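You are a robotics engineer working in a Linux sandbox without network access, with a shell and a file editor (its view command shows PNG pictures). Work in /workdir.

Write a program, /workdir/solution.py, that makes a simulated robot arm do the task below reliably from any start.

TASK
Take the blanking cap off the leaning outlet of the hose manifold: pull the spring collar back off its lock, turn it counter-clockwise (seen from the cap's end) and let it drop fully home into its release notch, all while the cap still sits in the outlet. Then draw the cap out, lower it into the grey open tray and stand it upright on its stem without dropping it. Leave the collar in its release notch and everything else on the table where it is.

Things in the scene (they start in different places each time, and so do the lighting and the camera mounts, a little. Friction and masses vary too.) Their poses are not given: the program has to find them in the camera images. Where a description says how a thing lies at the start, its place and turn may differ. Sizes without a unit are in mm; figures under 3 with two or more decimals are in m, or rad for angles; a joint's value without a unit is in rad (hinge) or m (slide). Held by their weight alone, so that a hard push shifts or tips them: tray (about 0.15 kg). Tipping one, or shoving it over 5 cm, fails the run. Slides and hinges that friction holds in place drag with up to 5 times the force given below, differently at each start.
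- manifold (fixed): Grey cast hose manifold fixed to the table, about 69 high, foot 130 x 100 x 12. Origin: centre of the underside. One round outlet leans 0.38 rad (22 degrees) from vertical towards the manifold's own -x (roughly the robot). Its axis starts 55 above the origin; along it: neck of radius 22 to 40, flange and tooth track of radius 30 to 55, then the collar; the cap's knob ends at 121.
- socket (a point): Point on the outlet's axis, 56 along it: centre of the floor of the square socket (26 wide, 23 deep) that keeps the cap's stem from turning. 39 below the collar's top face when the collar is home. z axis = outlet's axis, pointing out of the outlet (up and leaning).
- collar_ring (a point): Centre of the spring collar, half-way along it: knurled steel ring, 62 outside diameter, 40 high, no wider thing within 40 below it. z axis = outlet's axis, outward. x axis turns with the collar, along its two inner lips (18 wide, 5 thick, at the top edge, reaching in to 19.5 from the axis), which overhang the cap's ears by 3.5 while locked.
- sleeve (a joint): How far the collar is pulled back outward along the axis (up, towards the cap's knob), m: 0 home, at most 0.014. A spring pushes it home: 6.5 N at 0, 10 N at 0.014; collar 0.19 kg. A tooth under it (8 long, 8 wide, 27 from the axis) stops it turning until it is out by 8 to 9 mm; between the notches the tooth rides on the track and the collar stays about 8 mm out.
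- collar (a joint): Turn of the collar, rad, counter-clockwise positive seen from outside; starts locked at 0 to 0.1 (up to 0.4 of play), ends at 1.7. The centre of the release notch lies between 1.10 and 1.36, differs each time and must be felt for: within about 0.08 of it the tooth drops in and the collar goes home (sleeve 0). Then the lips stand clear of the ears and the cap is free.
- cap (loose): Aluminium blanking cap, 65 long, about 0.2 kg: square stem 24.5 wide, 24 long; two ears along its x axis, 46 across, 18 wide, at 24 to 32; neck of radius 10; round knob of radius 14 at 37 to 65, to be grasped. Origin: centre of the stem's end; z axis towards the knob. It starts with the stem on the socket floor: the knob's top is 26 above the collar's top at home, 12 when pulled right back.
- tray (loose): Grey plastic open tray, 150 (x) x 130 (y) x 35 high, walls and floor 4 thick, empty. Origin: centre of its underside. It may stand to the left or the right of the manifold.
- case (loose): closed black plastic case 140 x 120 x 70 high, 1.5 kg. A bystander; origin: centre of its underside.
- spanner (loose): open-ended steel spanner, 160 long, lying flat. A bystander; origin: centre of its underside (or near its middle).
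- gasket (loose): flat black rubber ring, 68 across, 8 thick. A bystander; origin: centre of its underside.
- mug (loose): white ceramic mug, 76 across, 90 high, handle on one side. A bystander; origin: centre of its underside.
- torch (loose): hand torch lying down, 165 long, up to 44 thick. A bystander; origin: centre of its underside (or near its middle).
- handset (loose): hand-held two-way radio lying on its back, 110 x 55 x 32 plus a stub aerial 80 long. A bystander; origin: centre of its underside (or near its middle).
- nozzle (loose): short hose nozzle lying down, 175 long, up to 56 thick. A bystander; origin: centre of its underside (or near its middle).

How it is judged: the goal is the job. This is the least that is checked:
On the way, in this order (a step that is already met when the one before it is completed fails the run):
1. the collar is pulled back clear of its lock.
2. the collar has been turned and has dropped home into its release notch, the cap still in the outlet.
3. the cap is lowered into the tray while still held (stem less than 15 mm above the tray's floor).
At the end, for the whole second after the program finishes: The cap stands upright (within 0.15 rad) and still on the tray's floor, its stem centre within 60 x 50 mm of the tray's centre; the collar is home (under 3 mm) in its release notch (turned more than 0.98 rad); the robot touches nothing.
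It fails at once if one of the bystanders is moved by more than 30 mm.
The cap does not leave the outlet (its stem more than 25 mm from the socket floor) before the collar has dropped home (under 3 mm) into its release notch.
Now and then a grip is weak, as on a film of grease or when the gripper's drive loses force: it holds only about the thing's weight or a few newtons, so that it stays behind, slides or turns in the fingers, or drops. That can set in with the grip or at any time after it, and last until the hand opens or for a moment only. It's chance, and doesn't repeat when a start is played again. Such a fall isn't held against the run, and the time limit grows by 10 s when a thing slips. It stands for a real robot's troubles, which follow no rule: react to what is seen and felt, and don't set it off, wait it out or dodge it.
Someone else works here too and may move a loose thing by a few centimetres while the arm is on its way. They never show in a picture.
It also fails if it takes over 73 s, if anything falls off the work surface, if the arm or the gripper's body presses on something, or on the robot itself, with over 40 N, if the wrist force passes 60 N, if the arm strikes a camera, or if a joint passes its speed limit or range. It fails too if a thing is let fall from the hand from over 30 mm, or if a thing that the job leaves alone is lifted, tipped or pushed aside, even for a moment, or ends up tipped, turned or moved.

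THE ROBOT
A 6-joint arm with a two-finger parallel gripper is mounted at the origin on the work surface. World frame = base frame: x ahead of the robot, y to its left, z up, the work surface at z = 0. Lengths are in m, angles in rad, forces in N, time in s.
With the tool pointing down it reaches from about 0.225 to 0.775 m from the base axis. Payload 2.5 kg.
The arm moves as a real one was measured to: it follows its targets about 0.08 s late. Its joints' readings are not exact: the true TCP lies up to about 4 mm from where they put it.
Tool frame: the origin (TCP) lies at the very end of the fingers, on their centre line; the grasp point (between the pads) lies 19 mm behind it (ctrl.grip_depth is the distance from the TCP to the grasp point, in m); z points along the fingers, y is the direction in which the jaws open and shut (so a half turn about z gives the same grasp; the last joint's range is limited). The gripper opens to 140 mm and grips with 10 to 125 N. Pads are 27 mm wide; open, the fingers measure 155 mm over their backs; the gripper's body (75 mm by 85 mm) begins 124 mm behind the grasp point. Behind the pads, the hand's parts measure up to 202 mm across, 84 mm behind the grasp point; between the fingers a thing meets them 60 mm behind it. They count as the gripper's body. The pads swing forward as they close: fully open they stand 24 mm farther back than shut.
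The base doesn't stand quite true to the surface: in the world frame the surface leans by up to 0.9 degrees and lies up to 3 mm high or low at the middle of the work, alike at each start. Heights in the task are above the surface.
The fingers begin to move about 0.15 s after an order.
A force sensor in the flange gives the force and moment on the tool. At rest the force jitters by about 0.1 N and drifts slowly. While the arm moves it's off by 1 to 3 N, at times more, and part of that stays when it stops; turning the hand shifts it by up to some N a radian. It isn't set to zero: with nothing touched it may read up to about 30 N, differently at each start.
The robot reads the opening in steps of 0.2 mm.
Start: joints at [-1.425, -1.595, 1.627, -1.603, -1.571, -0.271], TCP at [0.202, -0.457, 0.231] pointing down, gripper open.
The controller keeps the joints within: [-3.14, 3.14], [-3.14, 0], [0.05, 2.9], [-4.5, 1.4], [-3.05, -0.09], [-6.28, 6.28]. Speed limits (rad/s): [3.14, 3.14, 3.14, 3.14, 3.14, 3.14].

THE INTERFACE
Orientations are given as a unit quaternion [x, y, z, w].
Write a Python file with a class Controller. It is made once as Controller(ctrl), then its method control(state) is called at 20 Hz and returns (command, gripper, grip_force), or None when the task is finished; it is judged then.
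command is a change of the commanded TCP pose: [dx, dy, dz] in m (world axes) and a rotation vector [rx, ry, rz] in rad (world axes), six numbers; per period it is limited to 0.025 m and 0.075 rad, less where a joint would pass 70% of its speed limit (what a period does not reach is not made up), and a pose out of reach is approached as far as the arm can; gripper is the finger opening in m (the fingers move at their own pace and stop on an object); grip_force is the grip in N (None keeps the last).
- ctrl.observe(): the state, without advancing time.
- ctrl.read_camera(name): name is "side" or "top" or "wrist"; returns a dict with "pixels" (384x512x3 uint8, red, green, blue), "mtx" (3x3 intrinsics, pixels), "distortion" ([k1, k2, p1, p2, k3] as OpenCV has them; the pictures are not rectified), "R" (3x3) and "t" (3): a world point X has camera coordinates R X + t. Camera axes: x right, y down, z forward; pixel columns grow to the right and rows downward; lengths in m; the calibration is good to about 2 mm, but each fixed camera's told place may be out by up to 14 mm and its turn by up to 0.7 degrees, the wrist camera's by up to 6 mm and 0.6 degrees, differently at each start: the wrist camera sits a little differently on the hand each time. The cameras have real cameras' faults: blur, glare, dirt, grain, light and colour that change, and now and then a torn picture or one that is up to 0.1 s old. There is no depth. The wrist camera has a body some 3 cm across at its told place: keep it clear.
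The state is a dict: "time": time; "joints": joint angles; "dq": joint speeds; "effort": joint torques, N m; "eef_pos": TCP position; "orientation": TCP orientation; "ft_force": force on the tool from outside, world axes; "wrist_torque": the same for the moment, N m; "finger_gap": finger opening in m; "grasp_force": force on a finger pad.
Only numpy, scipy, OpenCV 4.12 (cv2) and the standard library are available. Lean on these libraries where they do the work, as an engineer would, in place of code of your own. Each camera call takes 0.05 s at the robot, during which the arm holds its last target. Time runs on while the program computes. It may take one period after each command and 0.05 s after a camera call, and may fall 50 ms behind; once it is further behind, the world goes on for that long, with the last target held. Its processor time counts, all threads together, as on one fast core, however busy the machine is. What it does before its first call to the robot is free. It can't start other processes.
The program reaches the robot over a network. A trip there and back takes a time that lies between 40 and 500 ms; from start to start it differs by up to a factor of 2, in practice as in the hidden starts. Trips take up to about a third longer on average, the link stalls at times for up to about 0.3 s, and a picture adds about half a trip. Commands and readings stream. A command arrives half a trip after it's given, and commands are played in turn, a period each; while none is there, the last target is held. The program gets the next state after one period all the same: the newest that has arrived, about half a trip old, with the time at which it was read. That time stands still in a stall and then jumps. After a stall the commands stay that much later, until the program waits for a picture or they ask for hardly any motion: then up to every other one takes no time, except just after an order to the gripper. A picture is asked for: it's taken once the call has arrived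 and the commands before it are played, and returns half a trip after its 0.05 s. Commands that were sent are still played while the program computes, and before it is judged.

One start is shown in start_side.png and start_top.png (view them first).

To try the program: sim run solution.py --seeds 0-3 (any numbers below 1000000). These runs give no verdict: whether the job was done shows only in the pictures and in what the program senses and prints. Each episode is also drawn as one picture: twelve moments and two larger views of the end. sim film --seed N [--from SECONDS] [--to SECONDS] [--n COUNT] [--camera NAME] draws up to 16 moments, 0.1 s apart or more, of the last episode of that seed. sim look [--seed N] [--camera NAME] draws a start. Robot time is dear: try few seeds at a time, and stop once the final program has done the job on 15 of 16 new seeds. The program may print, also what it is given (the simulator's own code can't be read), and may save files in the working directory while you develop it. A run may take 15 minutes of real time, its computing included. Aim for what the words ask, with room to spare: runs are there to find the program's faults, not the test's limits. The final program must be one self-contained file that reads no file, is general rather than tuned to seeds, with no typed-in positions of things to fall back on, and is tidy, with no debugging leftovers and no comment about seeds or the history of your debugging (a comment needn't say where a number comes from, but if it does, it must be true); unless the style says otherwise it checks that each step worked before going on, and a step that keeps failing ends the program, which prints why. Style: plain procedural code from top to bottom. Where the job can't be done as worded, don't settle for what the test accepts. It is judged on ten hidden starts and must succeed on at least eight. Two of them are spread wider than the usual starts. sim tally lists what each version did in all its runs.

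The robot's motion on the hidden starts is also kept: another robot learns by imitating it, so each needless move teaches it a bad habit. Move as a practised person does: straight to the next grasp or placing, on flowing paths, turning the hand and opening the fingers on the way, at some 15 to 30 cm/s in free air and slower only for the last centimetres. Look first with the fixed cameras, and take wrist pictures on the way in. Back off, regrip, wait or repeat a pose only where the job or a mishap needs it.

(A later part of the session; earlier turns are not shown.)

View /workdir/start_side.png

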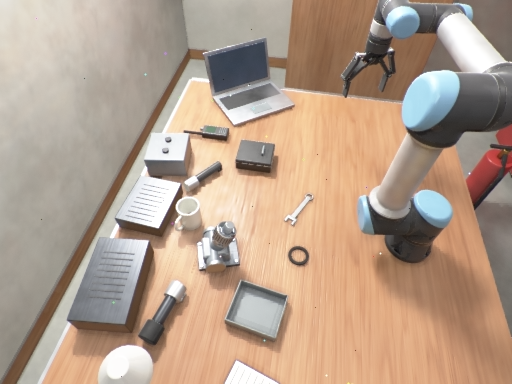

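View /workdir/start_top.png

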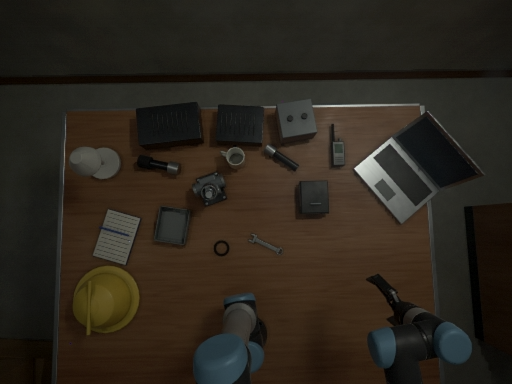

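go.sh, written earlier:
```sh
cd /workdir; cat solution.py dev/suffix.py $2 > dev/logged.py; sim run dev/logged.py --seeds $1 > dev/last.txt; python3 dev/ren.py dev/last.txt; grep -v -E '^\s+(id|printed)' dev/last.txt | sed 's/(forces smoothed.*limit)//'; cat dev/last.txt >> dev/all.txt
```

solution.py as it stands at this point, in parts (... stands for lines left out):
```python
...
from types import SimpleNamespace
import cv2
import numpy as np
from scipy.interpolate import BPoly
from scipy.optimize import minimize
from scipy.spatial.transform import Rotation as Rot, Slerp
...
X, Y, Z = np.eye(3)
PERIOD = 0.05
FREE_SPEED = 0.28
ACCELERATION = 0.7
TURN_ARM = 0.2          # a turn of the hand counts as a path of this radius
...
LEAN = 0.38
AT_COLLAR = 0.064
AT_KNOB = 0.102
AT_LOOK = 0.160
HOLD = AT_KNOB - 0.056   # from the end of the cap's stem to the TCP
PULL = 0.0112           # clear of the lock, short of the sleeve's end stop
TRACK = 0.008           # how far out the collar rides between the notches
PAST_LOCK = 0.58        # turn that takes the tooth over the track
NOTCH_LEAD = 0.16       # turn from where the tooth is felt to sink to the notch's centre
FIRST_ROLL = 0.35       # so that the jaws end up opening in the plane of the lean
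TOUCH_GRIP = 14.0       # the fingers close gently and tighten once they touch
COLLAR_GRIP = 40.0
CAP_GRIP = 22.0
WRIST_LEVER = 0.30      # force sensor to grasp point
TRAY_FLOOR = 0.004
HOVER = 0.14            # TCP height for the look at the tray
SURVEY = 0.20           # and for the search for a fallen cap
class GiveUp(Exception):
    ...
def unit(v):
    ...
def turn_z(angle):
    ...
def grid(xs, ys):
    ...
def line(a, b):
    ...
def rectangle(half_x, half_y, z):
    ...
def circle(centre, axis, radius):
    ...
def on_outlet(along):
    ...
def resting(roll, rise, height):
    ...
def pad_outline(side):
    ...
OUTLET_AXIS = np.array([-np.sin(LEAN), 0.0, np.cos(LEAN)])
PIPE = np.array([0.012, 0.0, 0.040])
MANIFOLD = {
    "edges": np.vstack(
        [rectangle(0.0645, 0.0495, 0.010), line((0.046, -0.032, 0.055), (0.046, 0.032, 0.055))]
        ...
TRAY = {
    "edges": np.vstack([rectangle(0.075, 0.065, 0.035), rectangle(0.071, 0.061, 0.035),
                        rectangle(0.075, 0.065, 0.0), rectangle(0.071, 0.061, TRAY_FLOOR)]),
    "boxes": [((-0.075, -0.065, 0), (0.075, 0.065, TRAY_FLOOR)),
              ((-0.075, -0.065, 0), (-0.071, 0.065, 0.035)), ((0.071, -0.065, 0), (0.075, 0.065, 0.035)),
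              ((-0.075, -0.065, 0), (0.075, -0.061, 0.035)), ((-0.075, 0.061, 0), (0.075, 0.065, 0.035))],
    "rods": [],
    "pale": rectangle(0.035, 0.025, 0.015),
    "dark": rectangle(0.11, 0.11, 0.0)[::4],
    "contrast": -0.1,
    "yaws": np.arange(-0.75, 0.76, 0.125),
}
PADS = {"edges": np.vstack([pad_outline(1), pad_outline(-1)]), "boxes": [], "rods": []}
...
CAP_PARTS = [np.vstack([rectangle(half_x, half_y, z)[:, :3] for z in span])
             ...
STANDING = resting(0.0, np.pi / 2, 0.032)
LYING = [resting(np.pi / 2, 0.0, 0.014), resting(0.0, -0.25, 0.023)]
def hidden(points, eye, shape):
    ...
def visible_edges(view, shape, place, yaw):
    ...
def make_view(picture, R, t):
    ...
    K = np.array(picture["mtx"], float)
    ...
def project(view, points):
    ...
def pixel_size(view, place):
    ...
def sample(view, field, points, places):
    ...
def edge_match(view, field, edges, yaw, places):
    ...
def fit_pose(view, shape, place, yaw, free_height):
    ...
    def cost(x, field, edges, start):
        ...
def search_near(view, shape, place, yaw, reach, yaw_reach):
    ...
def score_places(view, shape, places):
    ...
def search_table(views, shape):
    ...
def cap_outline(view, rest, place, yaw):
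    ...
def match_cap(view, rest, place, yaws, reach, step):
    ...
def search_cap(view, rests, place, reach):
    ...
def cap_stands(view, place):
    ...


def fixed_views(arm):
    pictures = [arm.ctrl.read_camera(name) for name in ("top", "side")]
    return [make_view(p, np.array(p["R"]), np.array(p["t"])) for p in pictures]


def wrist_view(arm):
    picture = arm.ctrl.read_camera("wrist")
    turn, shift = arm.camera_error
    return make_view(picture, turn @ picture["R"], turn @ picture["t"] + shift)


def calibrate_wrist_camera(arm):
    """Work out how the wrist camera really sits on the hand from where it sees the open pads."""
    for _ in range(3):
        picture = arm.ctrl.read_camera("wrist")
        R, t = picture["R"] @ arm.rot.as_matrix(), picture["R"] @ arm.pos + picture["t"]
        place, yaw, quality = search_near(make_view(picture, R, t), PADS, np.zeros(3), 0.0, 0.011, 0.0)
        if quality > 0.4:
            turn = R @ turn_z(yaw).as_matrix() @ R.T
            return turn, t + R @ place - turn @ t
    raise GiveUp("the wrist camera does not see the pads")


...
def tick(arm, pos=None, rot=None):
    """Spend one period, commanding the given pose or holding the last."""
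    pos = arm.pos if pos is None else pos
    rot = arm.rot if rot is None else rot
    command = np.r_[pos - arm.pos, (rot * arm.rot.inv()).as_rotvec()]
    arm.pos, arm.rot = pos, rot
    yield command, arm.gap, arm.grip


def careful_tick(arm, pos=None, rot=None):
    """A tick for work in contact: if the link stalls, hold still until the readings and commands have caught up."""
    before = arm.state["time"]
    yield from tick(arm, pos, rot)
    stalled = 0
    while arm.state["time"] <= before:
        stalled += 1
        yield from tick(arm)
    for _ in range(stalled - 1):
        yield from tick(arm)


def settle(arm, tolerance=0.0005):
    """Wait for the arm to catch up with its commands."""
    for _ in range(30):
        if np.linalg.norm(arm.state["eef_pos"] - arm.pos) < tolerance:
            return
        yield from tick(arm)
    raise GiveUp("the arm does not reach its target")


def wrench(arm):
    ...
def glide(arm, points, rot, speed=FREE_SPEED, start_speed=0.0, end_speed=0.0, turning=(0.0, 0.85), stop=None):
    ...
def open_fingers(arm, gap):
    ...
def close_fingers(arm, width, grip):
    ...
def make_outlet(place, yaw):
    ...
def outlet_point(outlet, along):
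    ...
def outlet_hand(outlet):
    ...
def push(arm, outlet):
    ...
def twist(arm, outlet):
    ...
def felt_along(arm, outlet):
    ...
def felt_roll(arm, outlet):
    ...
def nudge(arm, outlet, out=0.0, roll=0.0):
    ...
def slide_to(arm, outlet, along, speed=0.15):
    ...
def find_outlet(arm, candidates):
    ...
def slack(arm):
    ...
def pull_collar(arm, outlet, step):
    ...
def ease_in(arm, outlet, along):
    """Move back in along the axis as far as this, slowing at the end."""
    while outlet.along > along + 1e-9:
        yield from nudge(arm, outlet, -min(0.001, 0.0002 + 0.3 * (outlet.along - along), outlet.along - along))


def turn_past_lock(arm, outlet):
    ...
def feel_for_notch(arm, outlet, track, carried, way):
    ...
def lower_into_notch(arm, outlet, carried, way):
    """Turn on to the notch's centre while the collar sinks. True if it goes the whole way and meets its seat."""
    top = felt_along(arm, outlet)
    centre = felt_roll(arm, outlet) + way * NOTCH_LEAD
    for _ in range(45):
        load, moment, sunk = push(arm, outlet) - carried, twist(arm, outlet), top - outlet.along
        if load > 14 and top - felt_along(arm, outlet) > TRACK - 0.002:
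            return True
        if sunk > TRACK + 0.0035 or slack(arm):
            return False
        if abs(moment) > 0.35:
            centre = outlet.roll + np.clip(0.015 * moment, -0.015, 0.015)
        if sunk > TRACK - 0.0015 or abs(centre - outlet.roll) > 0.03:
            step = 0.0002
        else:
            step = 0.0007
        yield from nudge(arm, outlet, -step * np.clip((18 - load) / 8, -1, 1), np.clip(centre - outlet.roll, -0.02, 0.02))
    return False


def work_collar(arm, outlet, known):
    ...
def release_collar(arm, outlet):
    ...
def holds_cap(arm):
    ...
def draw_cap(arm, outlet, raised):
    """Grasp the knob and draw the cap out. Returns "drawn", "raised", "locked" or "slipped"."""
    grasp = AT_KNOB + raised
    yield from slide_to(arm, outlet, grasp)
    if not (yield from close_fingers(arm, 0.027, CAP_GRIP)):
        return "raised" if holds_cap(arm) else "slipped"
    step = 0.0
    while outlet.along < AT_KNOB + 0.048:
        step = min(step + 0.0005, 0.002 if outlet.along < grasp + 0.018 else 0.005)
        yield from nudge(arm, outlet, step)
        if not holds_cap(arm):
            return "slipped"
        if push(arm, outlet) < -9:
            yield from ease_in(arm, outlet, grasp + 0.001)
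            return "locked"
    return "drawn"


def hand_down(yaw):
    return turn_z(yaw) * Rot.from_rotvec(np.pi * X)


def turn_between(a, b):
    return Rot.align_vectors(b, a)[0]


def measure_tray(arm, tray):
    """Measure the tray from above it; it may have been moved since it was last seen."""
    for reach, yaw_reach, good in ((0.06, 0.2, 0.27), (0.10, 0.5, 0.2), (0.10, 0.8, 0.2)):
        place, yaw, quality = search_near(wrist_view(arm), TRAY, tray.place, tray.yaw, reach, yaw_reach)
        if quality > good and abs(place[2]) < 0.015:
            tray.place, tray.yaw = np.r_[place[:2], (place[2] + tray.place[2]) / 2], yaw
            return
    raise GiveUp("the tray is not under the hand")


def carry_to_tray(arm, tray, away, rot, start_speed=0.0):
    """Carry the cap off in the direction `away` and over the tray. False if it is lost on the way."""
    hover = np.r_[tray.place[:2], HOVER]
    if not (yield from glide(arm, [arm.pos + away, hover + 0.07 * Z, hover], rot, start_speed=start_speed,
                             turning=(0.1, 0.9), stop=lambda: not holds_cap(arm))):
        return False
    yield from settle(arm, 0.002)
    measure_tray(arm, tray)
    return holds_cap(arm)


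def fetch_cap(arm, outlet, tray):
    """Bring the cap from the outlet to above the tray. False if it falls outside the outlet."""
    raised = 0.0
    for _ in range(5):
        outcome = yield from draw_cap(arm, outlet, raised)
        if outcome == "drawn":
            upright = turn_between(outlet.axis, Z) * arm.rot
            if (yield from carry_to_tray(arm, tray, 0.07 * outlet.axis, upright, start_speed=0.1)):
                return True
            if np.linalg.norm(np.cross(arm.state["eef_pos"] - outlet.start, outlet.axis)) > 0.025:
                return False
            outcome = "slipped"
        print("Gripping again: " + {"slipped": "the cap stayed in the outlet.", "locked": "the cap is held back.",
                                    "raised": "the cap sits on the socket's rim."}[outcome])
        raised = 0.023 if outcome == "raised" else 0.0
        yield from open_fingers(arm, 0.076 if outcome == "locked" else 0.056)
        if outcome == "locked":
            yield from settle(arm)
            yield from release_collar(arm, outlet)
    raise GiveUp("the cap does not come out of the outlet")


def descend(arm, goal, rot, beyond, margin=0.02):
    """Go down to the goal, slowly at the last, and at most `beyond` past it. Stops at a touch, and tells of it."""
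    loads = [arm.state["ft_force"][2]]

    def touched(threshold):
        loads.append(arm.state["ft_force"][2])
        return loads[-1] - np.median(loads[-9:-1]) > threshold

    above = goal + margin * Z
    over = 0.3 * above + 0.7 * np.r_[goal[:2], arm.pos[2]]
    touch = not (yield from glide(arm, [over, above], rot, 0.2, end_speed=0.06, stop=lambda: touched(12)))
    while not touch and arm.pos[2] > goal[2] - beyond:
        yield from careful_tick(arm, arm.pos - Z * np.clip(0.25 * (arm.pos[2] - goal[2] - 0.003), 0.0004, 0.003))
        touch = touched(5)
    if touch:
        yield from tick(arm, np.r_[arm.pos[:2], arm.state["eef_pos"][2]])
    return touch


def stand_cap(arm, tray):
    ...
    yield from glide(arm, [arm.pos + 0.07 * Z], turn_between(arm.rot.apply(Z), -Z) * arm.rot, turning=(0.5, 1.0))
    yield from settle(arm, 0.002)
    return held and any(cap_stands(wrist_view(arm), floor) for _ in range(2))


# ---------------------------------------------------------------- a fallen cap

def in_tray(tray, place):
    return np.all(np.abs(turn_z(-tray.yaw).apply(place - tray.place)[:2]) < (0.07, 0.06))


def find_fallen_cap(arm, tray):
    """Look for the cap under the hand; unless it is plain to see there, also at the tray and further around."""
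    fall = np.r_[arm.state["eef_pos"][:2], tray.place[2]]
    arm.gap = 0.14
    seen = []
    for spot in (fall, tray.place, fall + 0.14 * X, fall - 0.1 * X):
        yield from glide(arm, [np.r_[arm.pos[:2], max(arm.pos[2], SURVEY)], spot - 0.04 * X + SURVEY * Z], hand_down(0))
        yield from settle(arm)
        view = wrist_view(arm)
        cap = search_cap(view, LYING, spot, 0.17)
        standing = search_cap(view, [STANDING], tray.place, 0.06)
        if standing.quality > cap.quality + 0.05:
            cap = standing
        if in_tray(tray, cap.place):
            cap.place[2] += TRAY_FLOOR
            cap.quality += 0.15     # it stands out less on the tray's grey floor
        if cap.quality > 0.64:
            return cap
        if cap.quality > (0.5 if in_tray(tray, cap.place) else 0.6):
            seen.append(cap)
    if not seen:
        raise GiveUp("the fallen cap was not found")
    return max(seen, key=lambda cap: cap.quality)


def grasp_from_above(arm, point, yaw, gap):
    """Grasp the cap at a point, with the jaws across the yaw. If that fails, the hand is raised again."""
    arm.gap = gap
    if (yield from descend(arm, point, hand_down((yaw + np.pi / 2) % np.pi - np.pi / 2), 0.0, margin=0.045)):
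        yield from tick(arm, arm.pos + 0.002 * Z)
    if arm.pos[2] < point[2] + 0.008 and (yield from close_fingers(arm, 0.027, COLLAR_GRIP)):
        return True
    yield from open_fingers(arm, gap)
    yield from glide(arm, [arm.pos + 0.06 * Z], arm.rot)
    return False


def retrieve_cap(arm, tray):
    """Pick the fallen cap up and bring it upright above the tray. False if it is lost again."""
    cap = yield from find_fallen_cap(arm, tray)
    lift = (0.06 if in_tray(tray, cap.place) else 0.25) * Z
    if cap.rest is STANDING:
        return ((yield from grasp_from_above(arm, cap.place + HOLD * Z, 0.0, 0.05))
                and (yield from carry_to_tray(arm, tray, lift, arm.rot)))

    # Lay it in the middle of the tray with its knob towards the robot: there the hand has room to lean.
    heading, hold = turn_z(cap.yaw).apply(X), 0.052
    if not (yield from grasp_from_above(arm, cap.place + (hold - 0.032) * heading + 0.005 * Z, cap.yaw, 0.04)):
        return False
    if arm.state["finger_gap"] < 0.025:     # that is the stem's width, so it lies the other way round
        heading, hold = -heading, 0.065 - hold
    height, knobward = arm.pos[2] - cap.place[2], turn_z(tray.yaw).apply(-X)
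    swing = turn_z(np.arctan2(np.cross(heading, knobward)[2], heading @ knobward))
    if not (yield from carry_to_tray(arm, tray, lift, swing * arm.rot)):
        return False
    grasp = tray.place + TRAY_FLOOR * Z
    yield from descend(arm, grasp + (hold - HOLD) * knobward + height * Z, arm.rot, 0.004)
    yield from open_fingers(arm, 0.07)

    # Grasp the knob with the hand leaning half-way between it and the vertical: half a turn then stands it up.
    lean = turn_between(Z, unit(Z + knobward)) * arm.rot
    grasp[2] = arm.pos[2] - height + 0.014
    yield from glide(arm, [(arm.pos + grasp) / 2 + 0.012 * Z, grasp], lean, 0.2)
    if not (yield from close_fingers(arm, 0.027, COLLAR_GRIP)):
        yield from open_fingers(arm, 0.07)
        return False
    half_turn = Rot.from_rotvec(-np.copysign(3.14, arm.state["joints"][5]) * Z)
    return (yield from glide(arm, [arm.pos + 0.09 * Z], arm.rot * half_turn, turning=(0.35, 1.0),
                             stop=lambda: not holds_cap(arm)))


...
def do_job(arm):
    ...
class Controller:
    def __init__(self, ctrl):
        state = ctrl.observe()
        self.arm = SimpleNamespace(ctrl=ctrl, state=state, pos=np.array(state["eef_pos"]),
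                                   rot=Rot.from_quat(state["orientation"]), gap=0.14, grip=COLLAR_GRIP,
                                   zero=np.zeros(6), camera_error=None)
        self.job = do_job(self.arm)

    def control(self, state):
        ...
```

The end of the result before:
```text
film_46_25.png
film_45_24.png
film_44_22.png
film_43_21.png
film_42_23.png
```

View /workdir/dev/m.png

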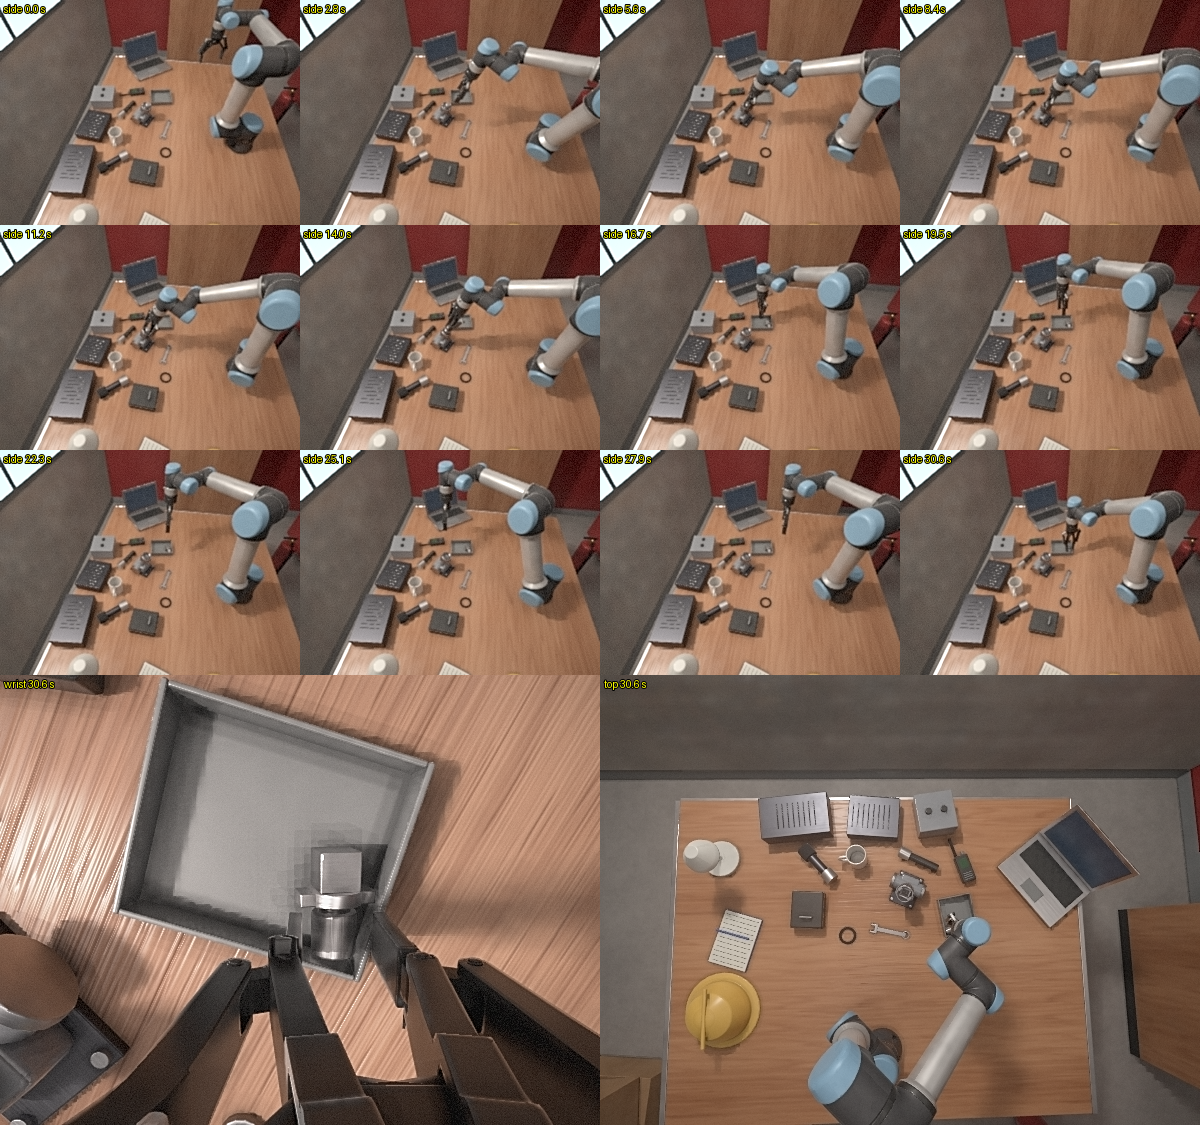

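```bash
cd /workdir; cat > dev/lag.py <<'E'
import pickle,sys,numpy as np
from scipy.spatial.transform import Rotation as Rot
for s in map(int,sys.argv[1:]):
    log,pics=pickle.load(open(f'data/run_{s}.pkl','rb'))[:2]
    t=np.array([l['time'] for l in log]);dt=np.diff(t)
    st=[(round(t[i],2),log[i]['tag'][:6]) for i in np.flatnonzero(dt<1e-6)]
    P=[i for n,p,i in pics]
    jumps=[(round(float(t[i]),2),round(float(dt[i]),2),'pic' if i in P or i+1 in P else '') for i in np.flatnonzero(dt>0.06)]
    def lag(tag):
        I=[i for i,l in enumerate(log) if l['tag']==tag][4:]
        if len(I)<4: return np.nan
        v=lambda l,k,q:np.r_[l[k],0.1*(Rot.from_quat(l[q])*Rot.from_quat(log[I[0]]['cr']).inv()).as_rotvec()]
        C=np.array([v(l,'cp','cr') for l in log]);A=np.array([v(log[i],'eef_pos','orientation') for i in I])
        L=np.arange(0,12,.25);return L[np.argmin([np.var(np.array([np.interp(np.array(I)-d,np.arange(len(C)),c) for c in C.T]).T-A,0).sum() for d in L])]
    print(s,[float(lag(x)) for x in('find_outlet','turn_past_lock','feel_for_notch','draw_cap','descend')],'stale',len(st),jumps)
E
python3 dev/lag.py 0 1 2 4 5 6 7 8 9 10 11 12 13 14 15 20 21 22 23 24 25
```

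```text
0 [3.5, 3.5, 3.25, 3.25, nan] stale 0 [(0.0, 1.03, 'pic'), (3.83, 0.16, 'pic'), (12.79, 0.22, 'pic')]
1 [3.5, 3.75, 3.5, 3.5, nan] stale 0 [(0.0, 1.07, 'pic'), (3.98, 0.18, 'pic'), (12.65, 0.18, 'pic')]
2 [3.75, 4.0, 3.75, 3.75, nan] stale 0 [(0.0, 0.92, 'pic'), (3.17, 0.2, 'pic'), (11.97, 0.25, 'pic')]
4 [3.5, 3.5, 3.25, 3.5, nan] stale 0 [(0.0, 0.93, 'pic'), (3.97, 0.36, 'pic'), (12.47, 0.22, 'pic')]
5 [3.5, 3.5, 3.25, 3.25, nan] stale 1 [(0.0, 0.98, 'pic'), (3.68, 0.1, ''), (3.88, 0.19, 'pic'), (12.38, 0.22, 'pic')]
6 [3.75, 4.0, 3.5, 3.75, nan] stale 0 [(0.0, 0.89, 'pic'), (3.39, 0.18, 'pic'), (11.97, 0.27, 'pic')]
7 [3.5, 3.5, 3.25, 3.25, nan] stale 7 [(0.0, 0.76, 'pic'), (3.81, 0.17, 'pic'), (11.37, 0.31, ''), (11.93, 0.1, ''), (12.78, 0.3, 'pic'), (15.22, 0.11, '')]
8 [3.75, 4.0, 3.5, 3.75, nan] stale 0 [(0.0, 0.9, 'pic'), (3.35, 0.19, 'pic'), (12.24, 0.25, 'pic')]
9 [3.75, 4.0, 3.75, 3.75, nan] stale 0 [(0.0, 0.98, 'pic'), (4.03, 0.2, 'pic'), (13.08, 0.24, 'pic')]
10 [3.75, 4.0, 3.5, 3.75, nan] stale 0 [(0.0, 0.77, 'pic'), (3.17, 0.18, 'pic'), (11.9, 0.19, 'pic')]
11 [3.5, 3.75, 3.5, 3.25, nan] stale 0 [(0.0, 0.86, 'pic'), (3.52, 0.17, 'pic'), (12.49, 0.17, 'pic')]
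12 [nan, nan, nan, nan, nan] stale 0 [(0.0, 0.8, 'pic'), (3.7, 0.17, 'pic'), (14.02, 1.37, 'pic'), (16.28, 1.06, 'pic'), (22.24, 0.99, 'pic'), (27.88, 1.01, 'pic')]
13 [nan, nan, nan, nan, nan] stale 9 [(0.0, 0.8, 'pic'), (3.7, 0.17, 'pic'), (13.22, 1.05, 'pic'), (20.12, 0.18, 'pic'), (21.51, 0.29, ''), (23.07, 0.18, ''), (30.05, 0.72, 'pic'), (33.52, 1.0, 'pic'), (38.12, 0.25, 'pic'), (39.37, 0.21, '')]
14 [nan, nan, nan, nan, nan] stale 0 [(0.0, 0.93, 'pic'), (4.13, 0.17, 'pic'), (14.9, 1.22, 'pic'), (22.02, 0.22, 'pic')]
15 [nan, nan, nan, nan, nan] stale 0 [(0.0, 1.02, 'pic'), (3.52, 0.19, 'pic')]
20 [3.5, 3.75, 3.5, 3.75, 3.5] stale 0 [(0.0, 0.79, 'pic'), (3.64, 0.17, 'pic'), (14.55, 0.07, ''), (16.62, 0.24, 'pic')]
21 [3.5, 3.5, 0.0, nan, nan] stale 0 [(0.0, 0.57, 'pic'), (3.17, 0.16, 'pic')]
22 [3.75, 6.75, 5.75, 5.75, 3.5] stale 4 [(0.0, 0.85, 'pic'), (3.5, 0.18, 'pic'), (4.69, 0.29, ''), (17.23, 0.24, 'pic')]
23 [3.5, 3.5, 1.5, 4.0, 3.25] stale 4 [(0.0, 0.67, 'pic'), (3.17, 0.17, 'pic'), (7.06, 0.28, ''), (19.08, 0.24, 'pic')]
24 [3.5, 3.5, 3.25, 3.5, 3.5] stale 0 [(0.0, 0.71, 'pic'), (3.26, 0.17, 'pic'), (15.43, 0.22, 'pic')]
25 [3.5, 3.75, 3.5, 3.5, 3.5] stale 0 [(0.0, 0.82, 'pic'), (3.12, 0.18, 'pic'), (15.89, 0.18, 'pic')]
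```

```bash
cd /workdir; python3 - <<'E'
s=open('solution.py').read()
def rep(a,b):
    global s
    assert s.count(a)==1,a
    s=s.replace(a,b)
def cut(a,b,new=''):
    global s
    i=s.index(a);j=s.index(b,i);s=s[:i]+new+s[j:]
rep('''    yield command, arm.gap, arm.grip
''','''    before = arm.state["time"]
    yield command, arm.gap, arm.grip
    arm.stalled |= arm.state["time"] <= before
''')
cut("def careful_tick","def settle",'''def careful_tick(arm, pos=None, rot=None):
    """A tick for work in contact. After a stall of the link the commands run late; waiting for a picture cures that."""
    yield from tick(arm, pos, rot)
    while arm.stalled:
        wrist_picture(arm)
        yield from tick(arm)


''')
rep('''def wrist_view(arm):
    picture = arm.ctrl.read_camera("wrist")
''','''def wrist_picture(arm):
    arm.stalled = False
    return arm.ctrl.read_camera("wrist")


def wrist_view(arm):
    picture = wrist_picture(arm)
''')
rep('''        picture = arm.ctrl.read_camera("wrist")
        R, t''','''        picture = wrist_picture(arm)
        R, t''')
rep("zero=np.zeros(6), camera_error=None","zero=np.zeros(6), stalled=False, camera_error=None")
rep('''    """Move back in along the axis as far as this, slowing at the end."""
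    while outlet.along > along + 1e-9:
''','''    """Move back in along the axis as far as this, slowing at the end, unless something is in the way."""
    while outlet.along > along + 1e-9 and push(arm, outlet) < 8:
''')
rep('''    step = 0.0
    while outlet.along < AT_KNOB + 0.048:''','''    step, firmest = 0.0, 0.0
    while outlet.along < AT_KNOB + 0.048:''')
rep('''        if push(arm, outlet) < -9:
            yield from ease_in(arm, outlet, grasp + 0.001)
            return "locked"
''','''        firmest = max(firmest, arm.state["grasp_force"])
        locked = push(arm, outlet) < -9
        sagging = outlet.along > grasp + 0.012 and arm.state["grasp_force"] < 0.6 * min(firmest, CAP_GRIP)
        if locked or sagging or slack(arm):
            yield from ease_in(arm, outlet, grasp + 0.001)
            return "locked" if locked else "slipped"
''')
rep('''        firmest = max(firmest, arm.state["grasp_force"])
''','')
rep('''    step, firmest = 0.0, 0.0
''','''    step = 0.0
''')
rep("0.6 * min(firmest, CAP_GRIP)","0.6 * CAP_GRIP")
rep("if locked or sagging or slack(arm):","if locked or sagging:")
rep('"the cap stayed in the outlet."','"the cap slipped in the outlet."')
cut("def measure_tray","def carry_to_tray",'''def measure_tray(view, tray, reach, yaw_reach, good):
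    """Update the tray's pose from a wrist view, as it may have been moved. False if it matches less well than this."""
    place, yaw, quality = search_near(view, TRAY, tray.place, tray.yaw, reach, yaw_reach)
    found = quality > good and abs(place[2]) < 0.015
    if found:
        tray.place, tray.yaw = np.r_[place[:2], (place[2] + tray.place[2]) / 2], yaw
    return found


''')
rep('''    measure_tray(arm, tray)
''','''    searches = ((0.06, 0.2, 0.27), (0.10, 0.5, 0.2), (0.10, 0.8, 0.2))
    if not any(measure_tray(wrist_view(arm), tray, *search) for search in searches):
        raise GiveUp("the tray is not under the hand")
''')
rep("def descend(arm, goal, rot, beyond, margin=0.02):","def descend(arm, goal, rot, beyond, margin=0.02, speed=0.06):")
rep("end_speed=0.06, stop=lambda: touched(12)","end_speed=speed, stop=lambda: touched(12)")
rep('''        yield from careful_tick(arm, arm.pos - Z * np.clip(0.25 * (arm.pos[2] - goal[2] - 0.003), 0.0004, 0.003))
''','''        step = np.clip(0.25 * (arm.pos[2] - goal[2] - 0.003), 0.0004, speed * PERIOD)
        yield from careful_tick(arm, arm.pos - step * Z)
''')
rep('''        cap = search_cap(view, LYING, spot, 0.17)
''','''        measure_tray(view, tray, 0.05, 0.2, 0.3)
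        cap = search_cap(view, LYING, spot, 0.17)
''')
cut("def in_tray","def find_fallen_cap",'''def beyond_wall(tray, points):
    """How far points lie outside the middle of the tray's wall; negative inside it."""
    return (np.abs(turn_z(-tray.yaw).apply(points - tray.place)[..., :2]) - (0.073, 0.063)).max(-1)


def in_tray(tray, place):
    return beyond_wall(tray, place) < 0


def finger_room(tray, point, yaw):
    """The gap between the tray's wall and fingers that straddle a point of the cap."""
    prints = grid(np.linspace(-0.0135, 0.0135, 8), [-0.026, -0.0225, -0.019, 0.019, 0.0225, 0.026])
    offsets = beyond_wall(tray, point + turn_z(yaw).apply(prints))
    return (offsets.min() if beyond_wall(tray, point) > 0 else -offsets.max()) - 0.002


''')
cut("def grasp_from_above","    if arm.pos[2] < point[2]",'''def grasp_from_above(arm, point, yaw, gap, speed):
    """Grasp the cap at a point, with the jaws across the yaw. If that fails, the hand is raised again."""
    arm.gap = gap
    if (yield from descend(arm, point, hand_down((yaw + np.pi / 2) % np.pi - np.pi / 2), 0.0, 0.045, speed)):
        yield from tick(arm, arm.pos + 0.002 * Z)
''')
rep("cap.place + HOLD * Z, 0.0, 0.05))","cap.place + HOLD * Z, 0.0, 0.05, 0.06))")
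cut("    # Lay it in the middle","    height, knobward",'''    # Take it by the knob, or by the stem if the tray's wall leaves more room there.
    heading = turn_z(cap.yaw).apply(X)
    grasps = [(hold, cap.place + (hold - 0.032) * heading + shift * np.cross(Z, heading) + 0.005 * Z)
              for hold in (0.052, 0.007) for shift in (0.0, -0.003, 0.003)]
    rooms = [min(finger_room(tray, point, cap.yaw), 0.006) for _, point in grasps]
    hold, point = grasps[np.argmax(rooms)]
    if not (yield from grasp_from_above(arm, point, cap.yaw, 0.038, 0.05 if max(rooms) == 0.006 else 0.012)):
        return False
    if (arm.state["finger_gap"] < 0.025) != (hold < 0.024):     # the stem is thinner: it lies the other way round
        heading, hold = -heading, 0.065 - hold

    # Lay it in the middle of the tray with its knob towards the robot: there the hand has room to lean.
''')
rep('''    yield from open_fingers(arm, 0.07)

''','''    yield from open_fingers(arm, 0.07)

''')
rep("(arm.pos + grasp) / 2 + 0.012 * Z","(arm.pos + grasp) / 2 + 0.015 * Z")
open('solution.py','w').write(s)
E
f(){ (sed "s/@F@/$2/" dev/fault.py; echo "$3") > dev/f.py; bash dev/go.sh $1 dev/f.py | grep -v -E 'PADS|table|^1 run'; }
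sed -i 's/    yield c$/    b=arm.state["time"]; yield c; arm.stalled|=arm.state["time"]<=b/' dev/fault.py
f 22 "[('descend',1,.034,3)]"
f 26 "[('carry_to_tray',20,.034,3)]"
f 27 "[]" "_w=work_collar
def _tpl(arm,outlet):
    for i in range(34): yield from nudge(arm,outlet,0,.045)
    return True
turn_past_lock=_tpl"; python3 dev/lag.py 22 26 27
```

```text
seed 22: ran (47.31 s, 2.78 s of it while the program computed)
  peaks : {'wrist_N': 17.23, 'joint_speed': 0.44}
      fit ['MANIFOLD'] [ 546.3 -105.4   -3.8] d [ 6. -2. -4.] yaw 0.147 d -0.002 q 0.38
    The collar is home in its release notch.
      fit ['TRAY'] [ 470.2 -272.3   -6.5] d [ 5. -4. -3.] yaw -0.056 d -0.051 q 0.40
      FAULT descend 12.6667
    The cap has fallen: picking it up.
      fit ['TRAY'] [ 459.9 -274.8    4.1] d [-10.  -2.   9.] yaw -0.041 d 0.015 q 0.47
      cap 2 [ 415. -288.   -5.] yaw 3.38 q 0.67 True
      cap 1 [ 428. -284.   -1.] yaw 0.40 q 0.57 False
      fit ['TRAY'] [ 458.1 -272.4   -3.9] d [-2.  2. -3.] yaw -0.052 d -0.012 q 0.35
      cap 2 [ 419. -246.    2.] yaw 6.24 q 0.41 True
      cap 2 [ 418. -246.    2.] yaw 0.00 q 0.42 True
    The cap has fallen: picking it up.
      fit ['TRAY'] [ 460.1 -274.8    5.2] d [ 2. -2.  7.] yaw -0.043 d 0.010 q 0.52
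      cap 2 [ 568. -136.   -2.] yaw 1.70 q 0.52 True
      cap 1 [ 431. -270.    2.] yaw -0.06 q 0.73 False
      fit ['TRAY'] [ 459.  -272.7   -3.5] d [-1.  2. -5.] yaw -0.056 d -0.013 q 0.38
    The cap stands in the tray.
seed 22 drawn, picture: /workdir/pics/film_47_22.png
seed 26: ran (26.18 s, 4.28 s of it while the program computed)
  peaks : {'wrist_N': 12.06, 'joint_speed': 0.42}
      fit ['MANIFOLD'] [602.6 -99.   -4.1] d [  8. -12.  -4.] yaw 0.258 d -0.015 q 0.32
    The collar is home in its release notch.
      FAULT carry_to_tray 11.75
      fit ['TRAY'] [ 551.5 -302.6   -6.8] d [  7. -16.  -3.] yaw 0.181 d -0.008 q 0.27
    The cap has fallen: picking it up.
      fit ['TRAY'] [ 536.6 -306.2   -3.4] d [-15.  -4.   2.] yaw 0.182 d 0.002 q 0.39
      cap 2 [ 697. -199.   -5.] yaw 0.84 q 0.44 True
      cap 1 [ 485. -297.   -4.] yaw 6.30 q 0.34 False
      fit ['TRAY'] [ 535.7 -301.6   -5.1] d [-1.  5. -1.] yaw 0.183 d 0.000 q 0.40
      cap 2 [ 694. -200.   -5.] yaw 4.08 q 0.44 True
      cap 1 [ 485. -297.   -5.] yaw 6.30 q 0.33 False
      fit ['TRAY'] [ 538.2 -301.1   -3.2] d [3. 1. 2.] yaw 0.176 d -0.007 q 0.39
      cap 2 [ 694. -194.   -5.] yaw 0.98 q 0.52 True
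      cap 1 [ 529. -266.   -4.] yaw 0.78 q 0.41 False
      fit ['TRAY'] [ 534.9 -304.    -5.7] d [-3. -3. -2.] yaw 0.175 d -0.001 q 0.33
      cap 2 [ 500. -339.   -5.] yaw 0.14 q 0.32 True
      cap 1 [ 503. -341.   -5.] yaw 1.94 q 0.30 False
    Giving up: the fallen cap was not found.
seed 26 drawn, picture: /workdir/pics/film_48_26.png
seed 27: ran (40.37 s, 5.28 s of it while the program computed)
  peaks : {'wrist_N': 48.28, 'joint_speed': 0.42}; upsets: ['tray was moved 32 mm at 3.5 s']
      fit ['MANIFOLD'] [494.5  41.1  -3.8] d [ 5. -4. -4.] yaw 0.029 d -0.011 q 0.43
    Gripping again: the collar reached its end stop.
    The collar is home in its release notch.
      fit ['TRAY'] [465.2 229.5  -2.5] d [-21.  22.   1.] yaw 0.123 d -0.027 q 0.35
      cap 2 [469. 271.   1.] yaw 3.12 q 0.34 True
      cap 2 [468. 271.   1.] yaw 3.12 q 0.35 True
    The cap has fallen: picking it up.
      fit ['TRAY'] [463.9 223.9   6. ] d [-1. -6.  9.] yaw 0.122 d -0.001 q 0.52
      cap 2 [414. 269.  -3.] yaw 3.24 q 0.38 True
      cap 1 [468. 227.   1.] yaw 3.18 q 0.46 False
      fit ['TRAY'] [463.9 223.9   6.4] d [-0.  0.  5.] yaw 0.123 d 0.001 q 0.53
      cap 2 [414. 268.  -3.] yaw 3.24 q 0.38 True
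      cap 1 [468. 227.   4.] yaw 3.18 q 0.45 False
      fit ['TRAY'] [463.8 225.6   4.7] d [-0.  2.  1.] yaw 0.129 d 0.006 q 0.46
      cap 2 [688. 200.  -3.] yaw 0.66 q 0.72 True
      cap 1 [450. 271.   4.] yaw 5.64 q 0.36 False
    The cap has fallen: picking it up.
      fit ['TRAY'] [465.4 226.5   4.8] d [2. 1. 1.] yaw 0.131 d 0.002 q 0.22
      cap 2 [687. 203.   4.] yaw 3.84 q 0.69 True
      cap 1 [497. 200.   4.] yaw 0.52 q 0.35 False
    The cap has fallen: picking it up.
      fit ['TRAY'] [465.7 226.3   6.5] d [2. 1. 2.] yaw 0.118 d -0.011 q 0.26
      cap 2 [689. 204.   4.] yaw 3.84 q 0.70 True
      cap 1 [492. 260.   4.] yaw 3.46 q 0.42 False
    Giving up: the cap could not be stood in the tray.
seed 27 drawn, picture: /workdir/pics/film_49_27.png
22 [3.75, 4.0, 3.5, 3.75, 3.75] stale 1 [(0.0, 0.68, 'pic'), (3.33, 0.18, 'pic'), (4.69, 0.47, 'pic'), (12.67, 0.24, 'pic'), (18.51, 1.14, 'pic'), (23.7, 0.19, 'pic'), (34.79, 0.64, 'pic'), (38.28, 1.38, 'pic'), (43.22, 0.18, 'pic')]
26 [3.5, 3.5, 3.25, 3.25, 3.5] stale 0 [(0.0, 0.83, 'pic'), (3.63, 0.17, 'pic'), (12.05, 0.17, 'pic'), (16.54, 0.08, ''), (17.72, 1.07, 'pic'), (19.04, 1.21, 'pic'), (21.3, 0.87, 'pic')]
27 [3.5, nan, 3.25, 3.25, 3.75] stale 3 [(0.0, 0.81, 'pic'), (3.66, 0.16, 'pic'), (17.87, 0.17, 'pic'), (18.07, 0.22, ''), (18.68, 0.3, 'pic'), (21.18, 0.53, 'pic'), (23.12, 1.16, 'pic'), (24.38, 1.18, 'pic'), (26.61, 0.98, 'pic'), (31.19, 1.0, 'pic'), (35.69, 1.08, 'pic')]
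```

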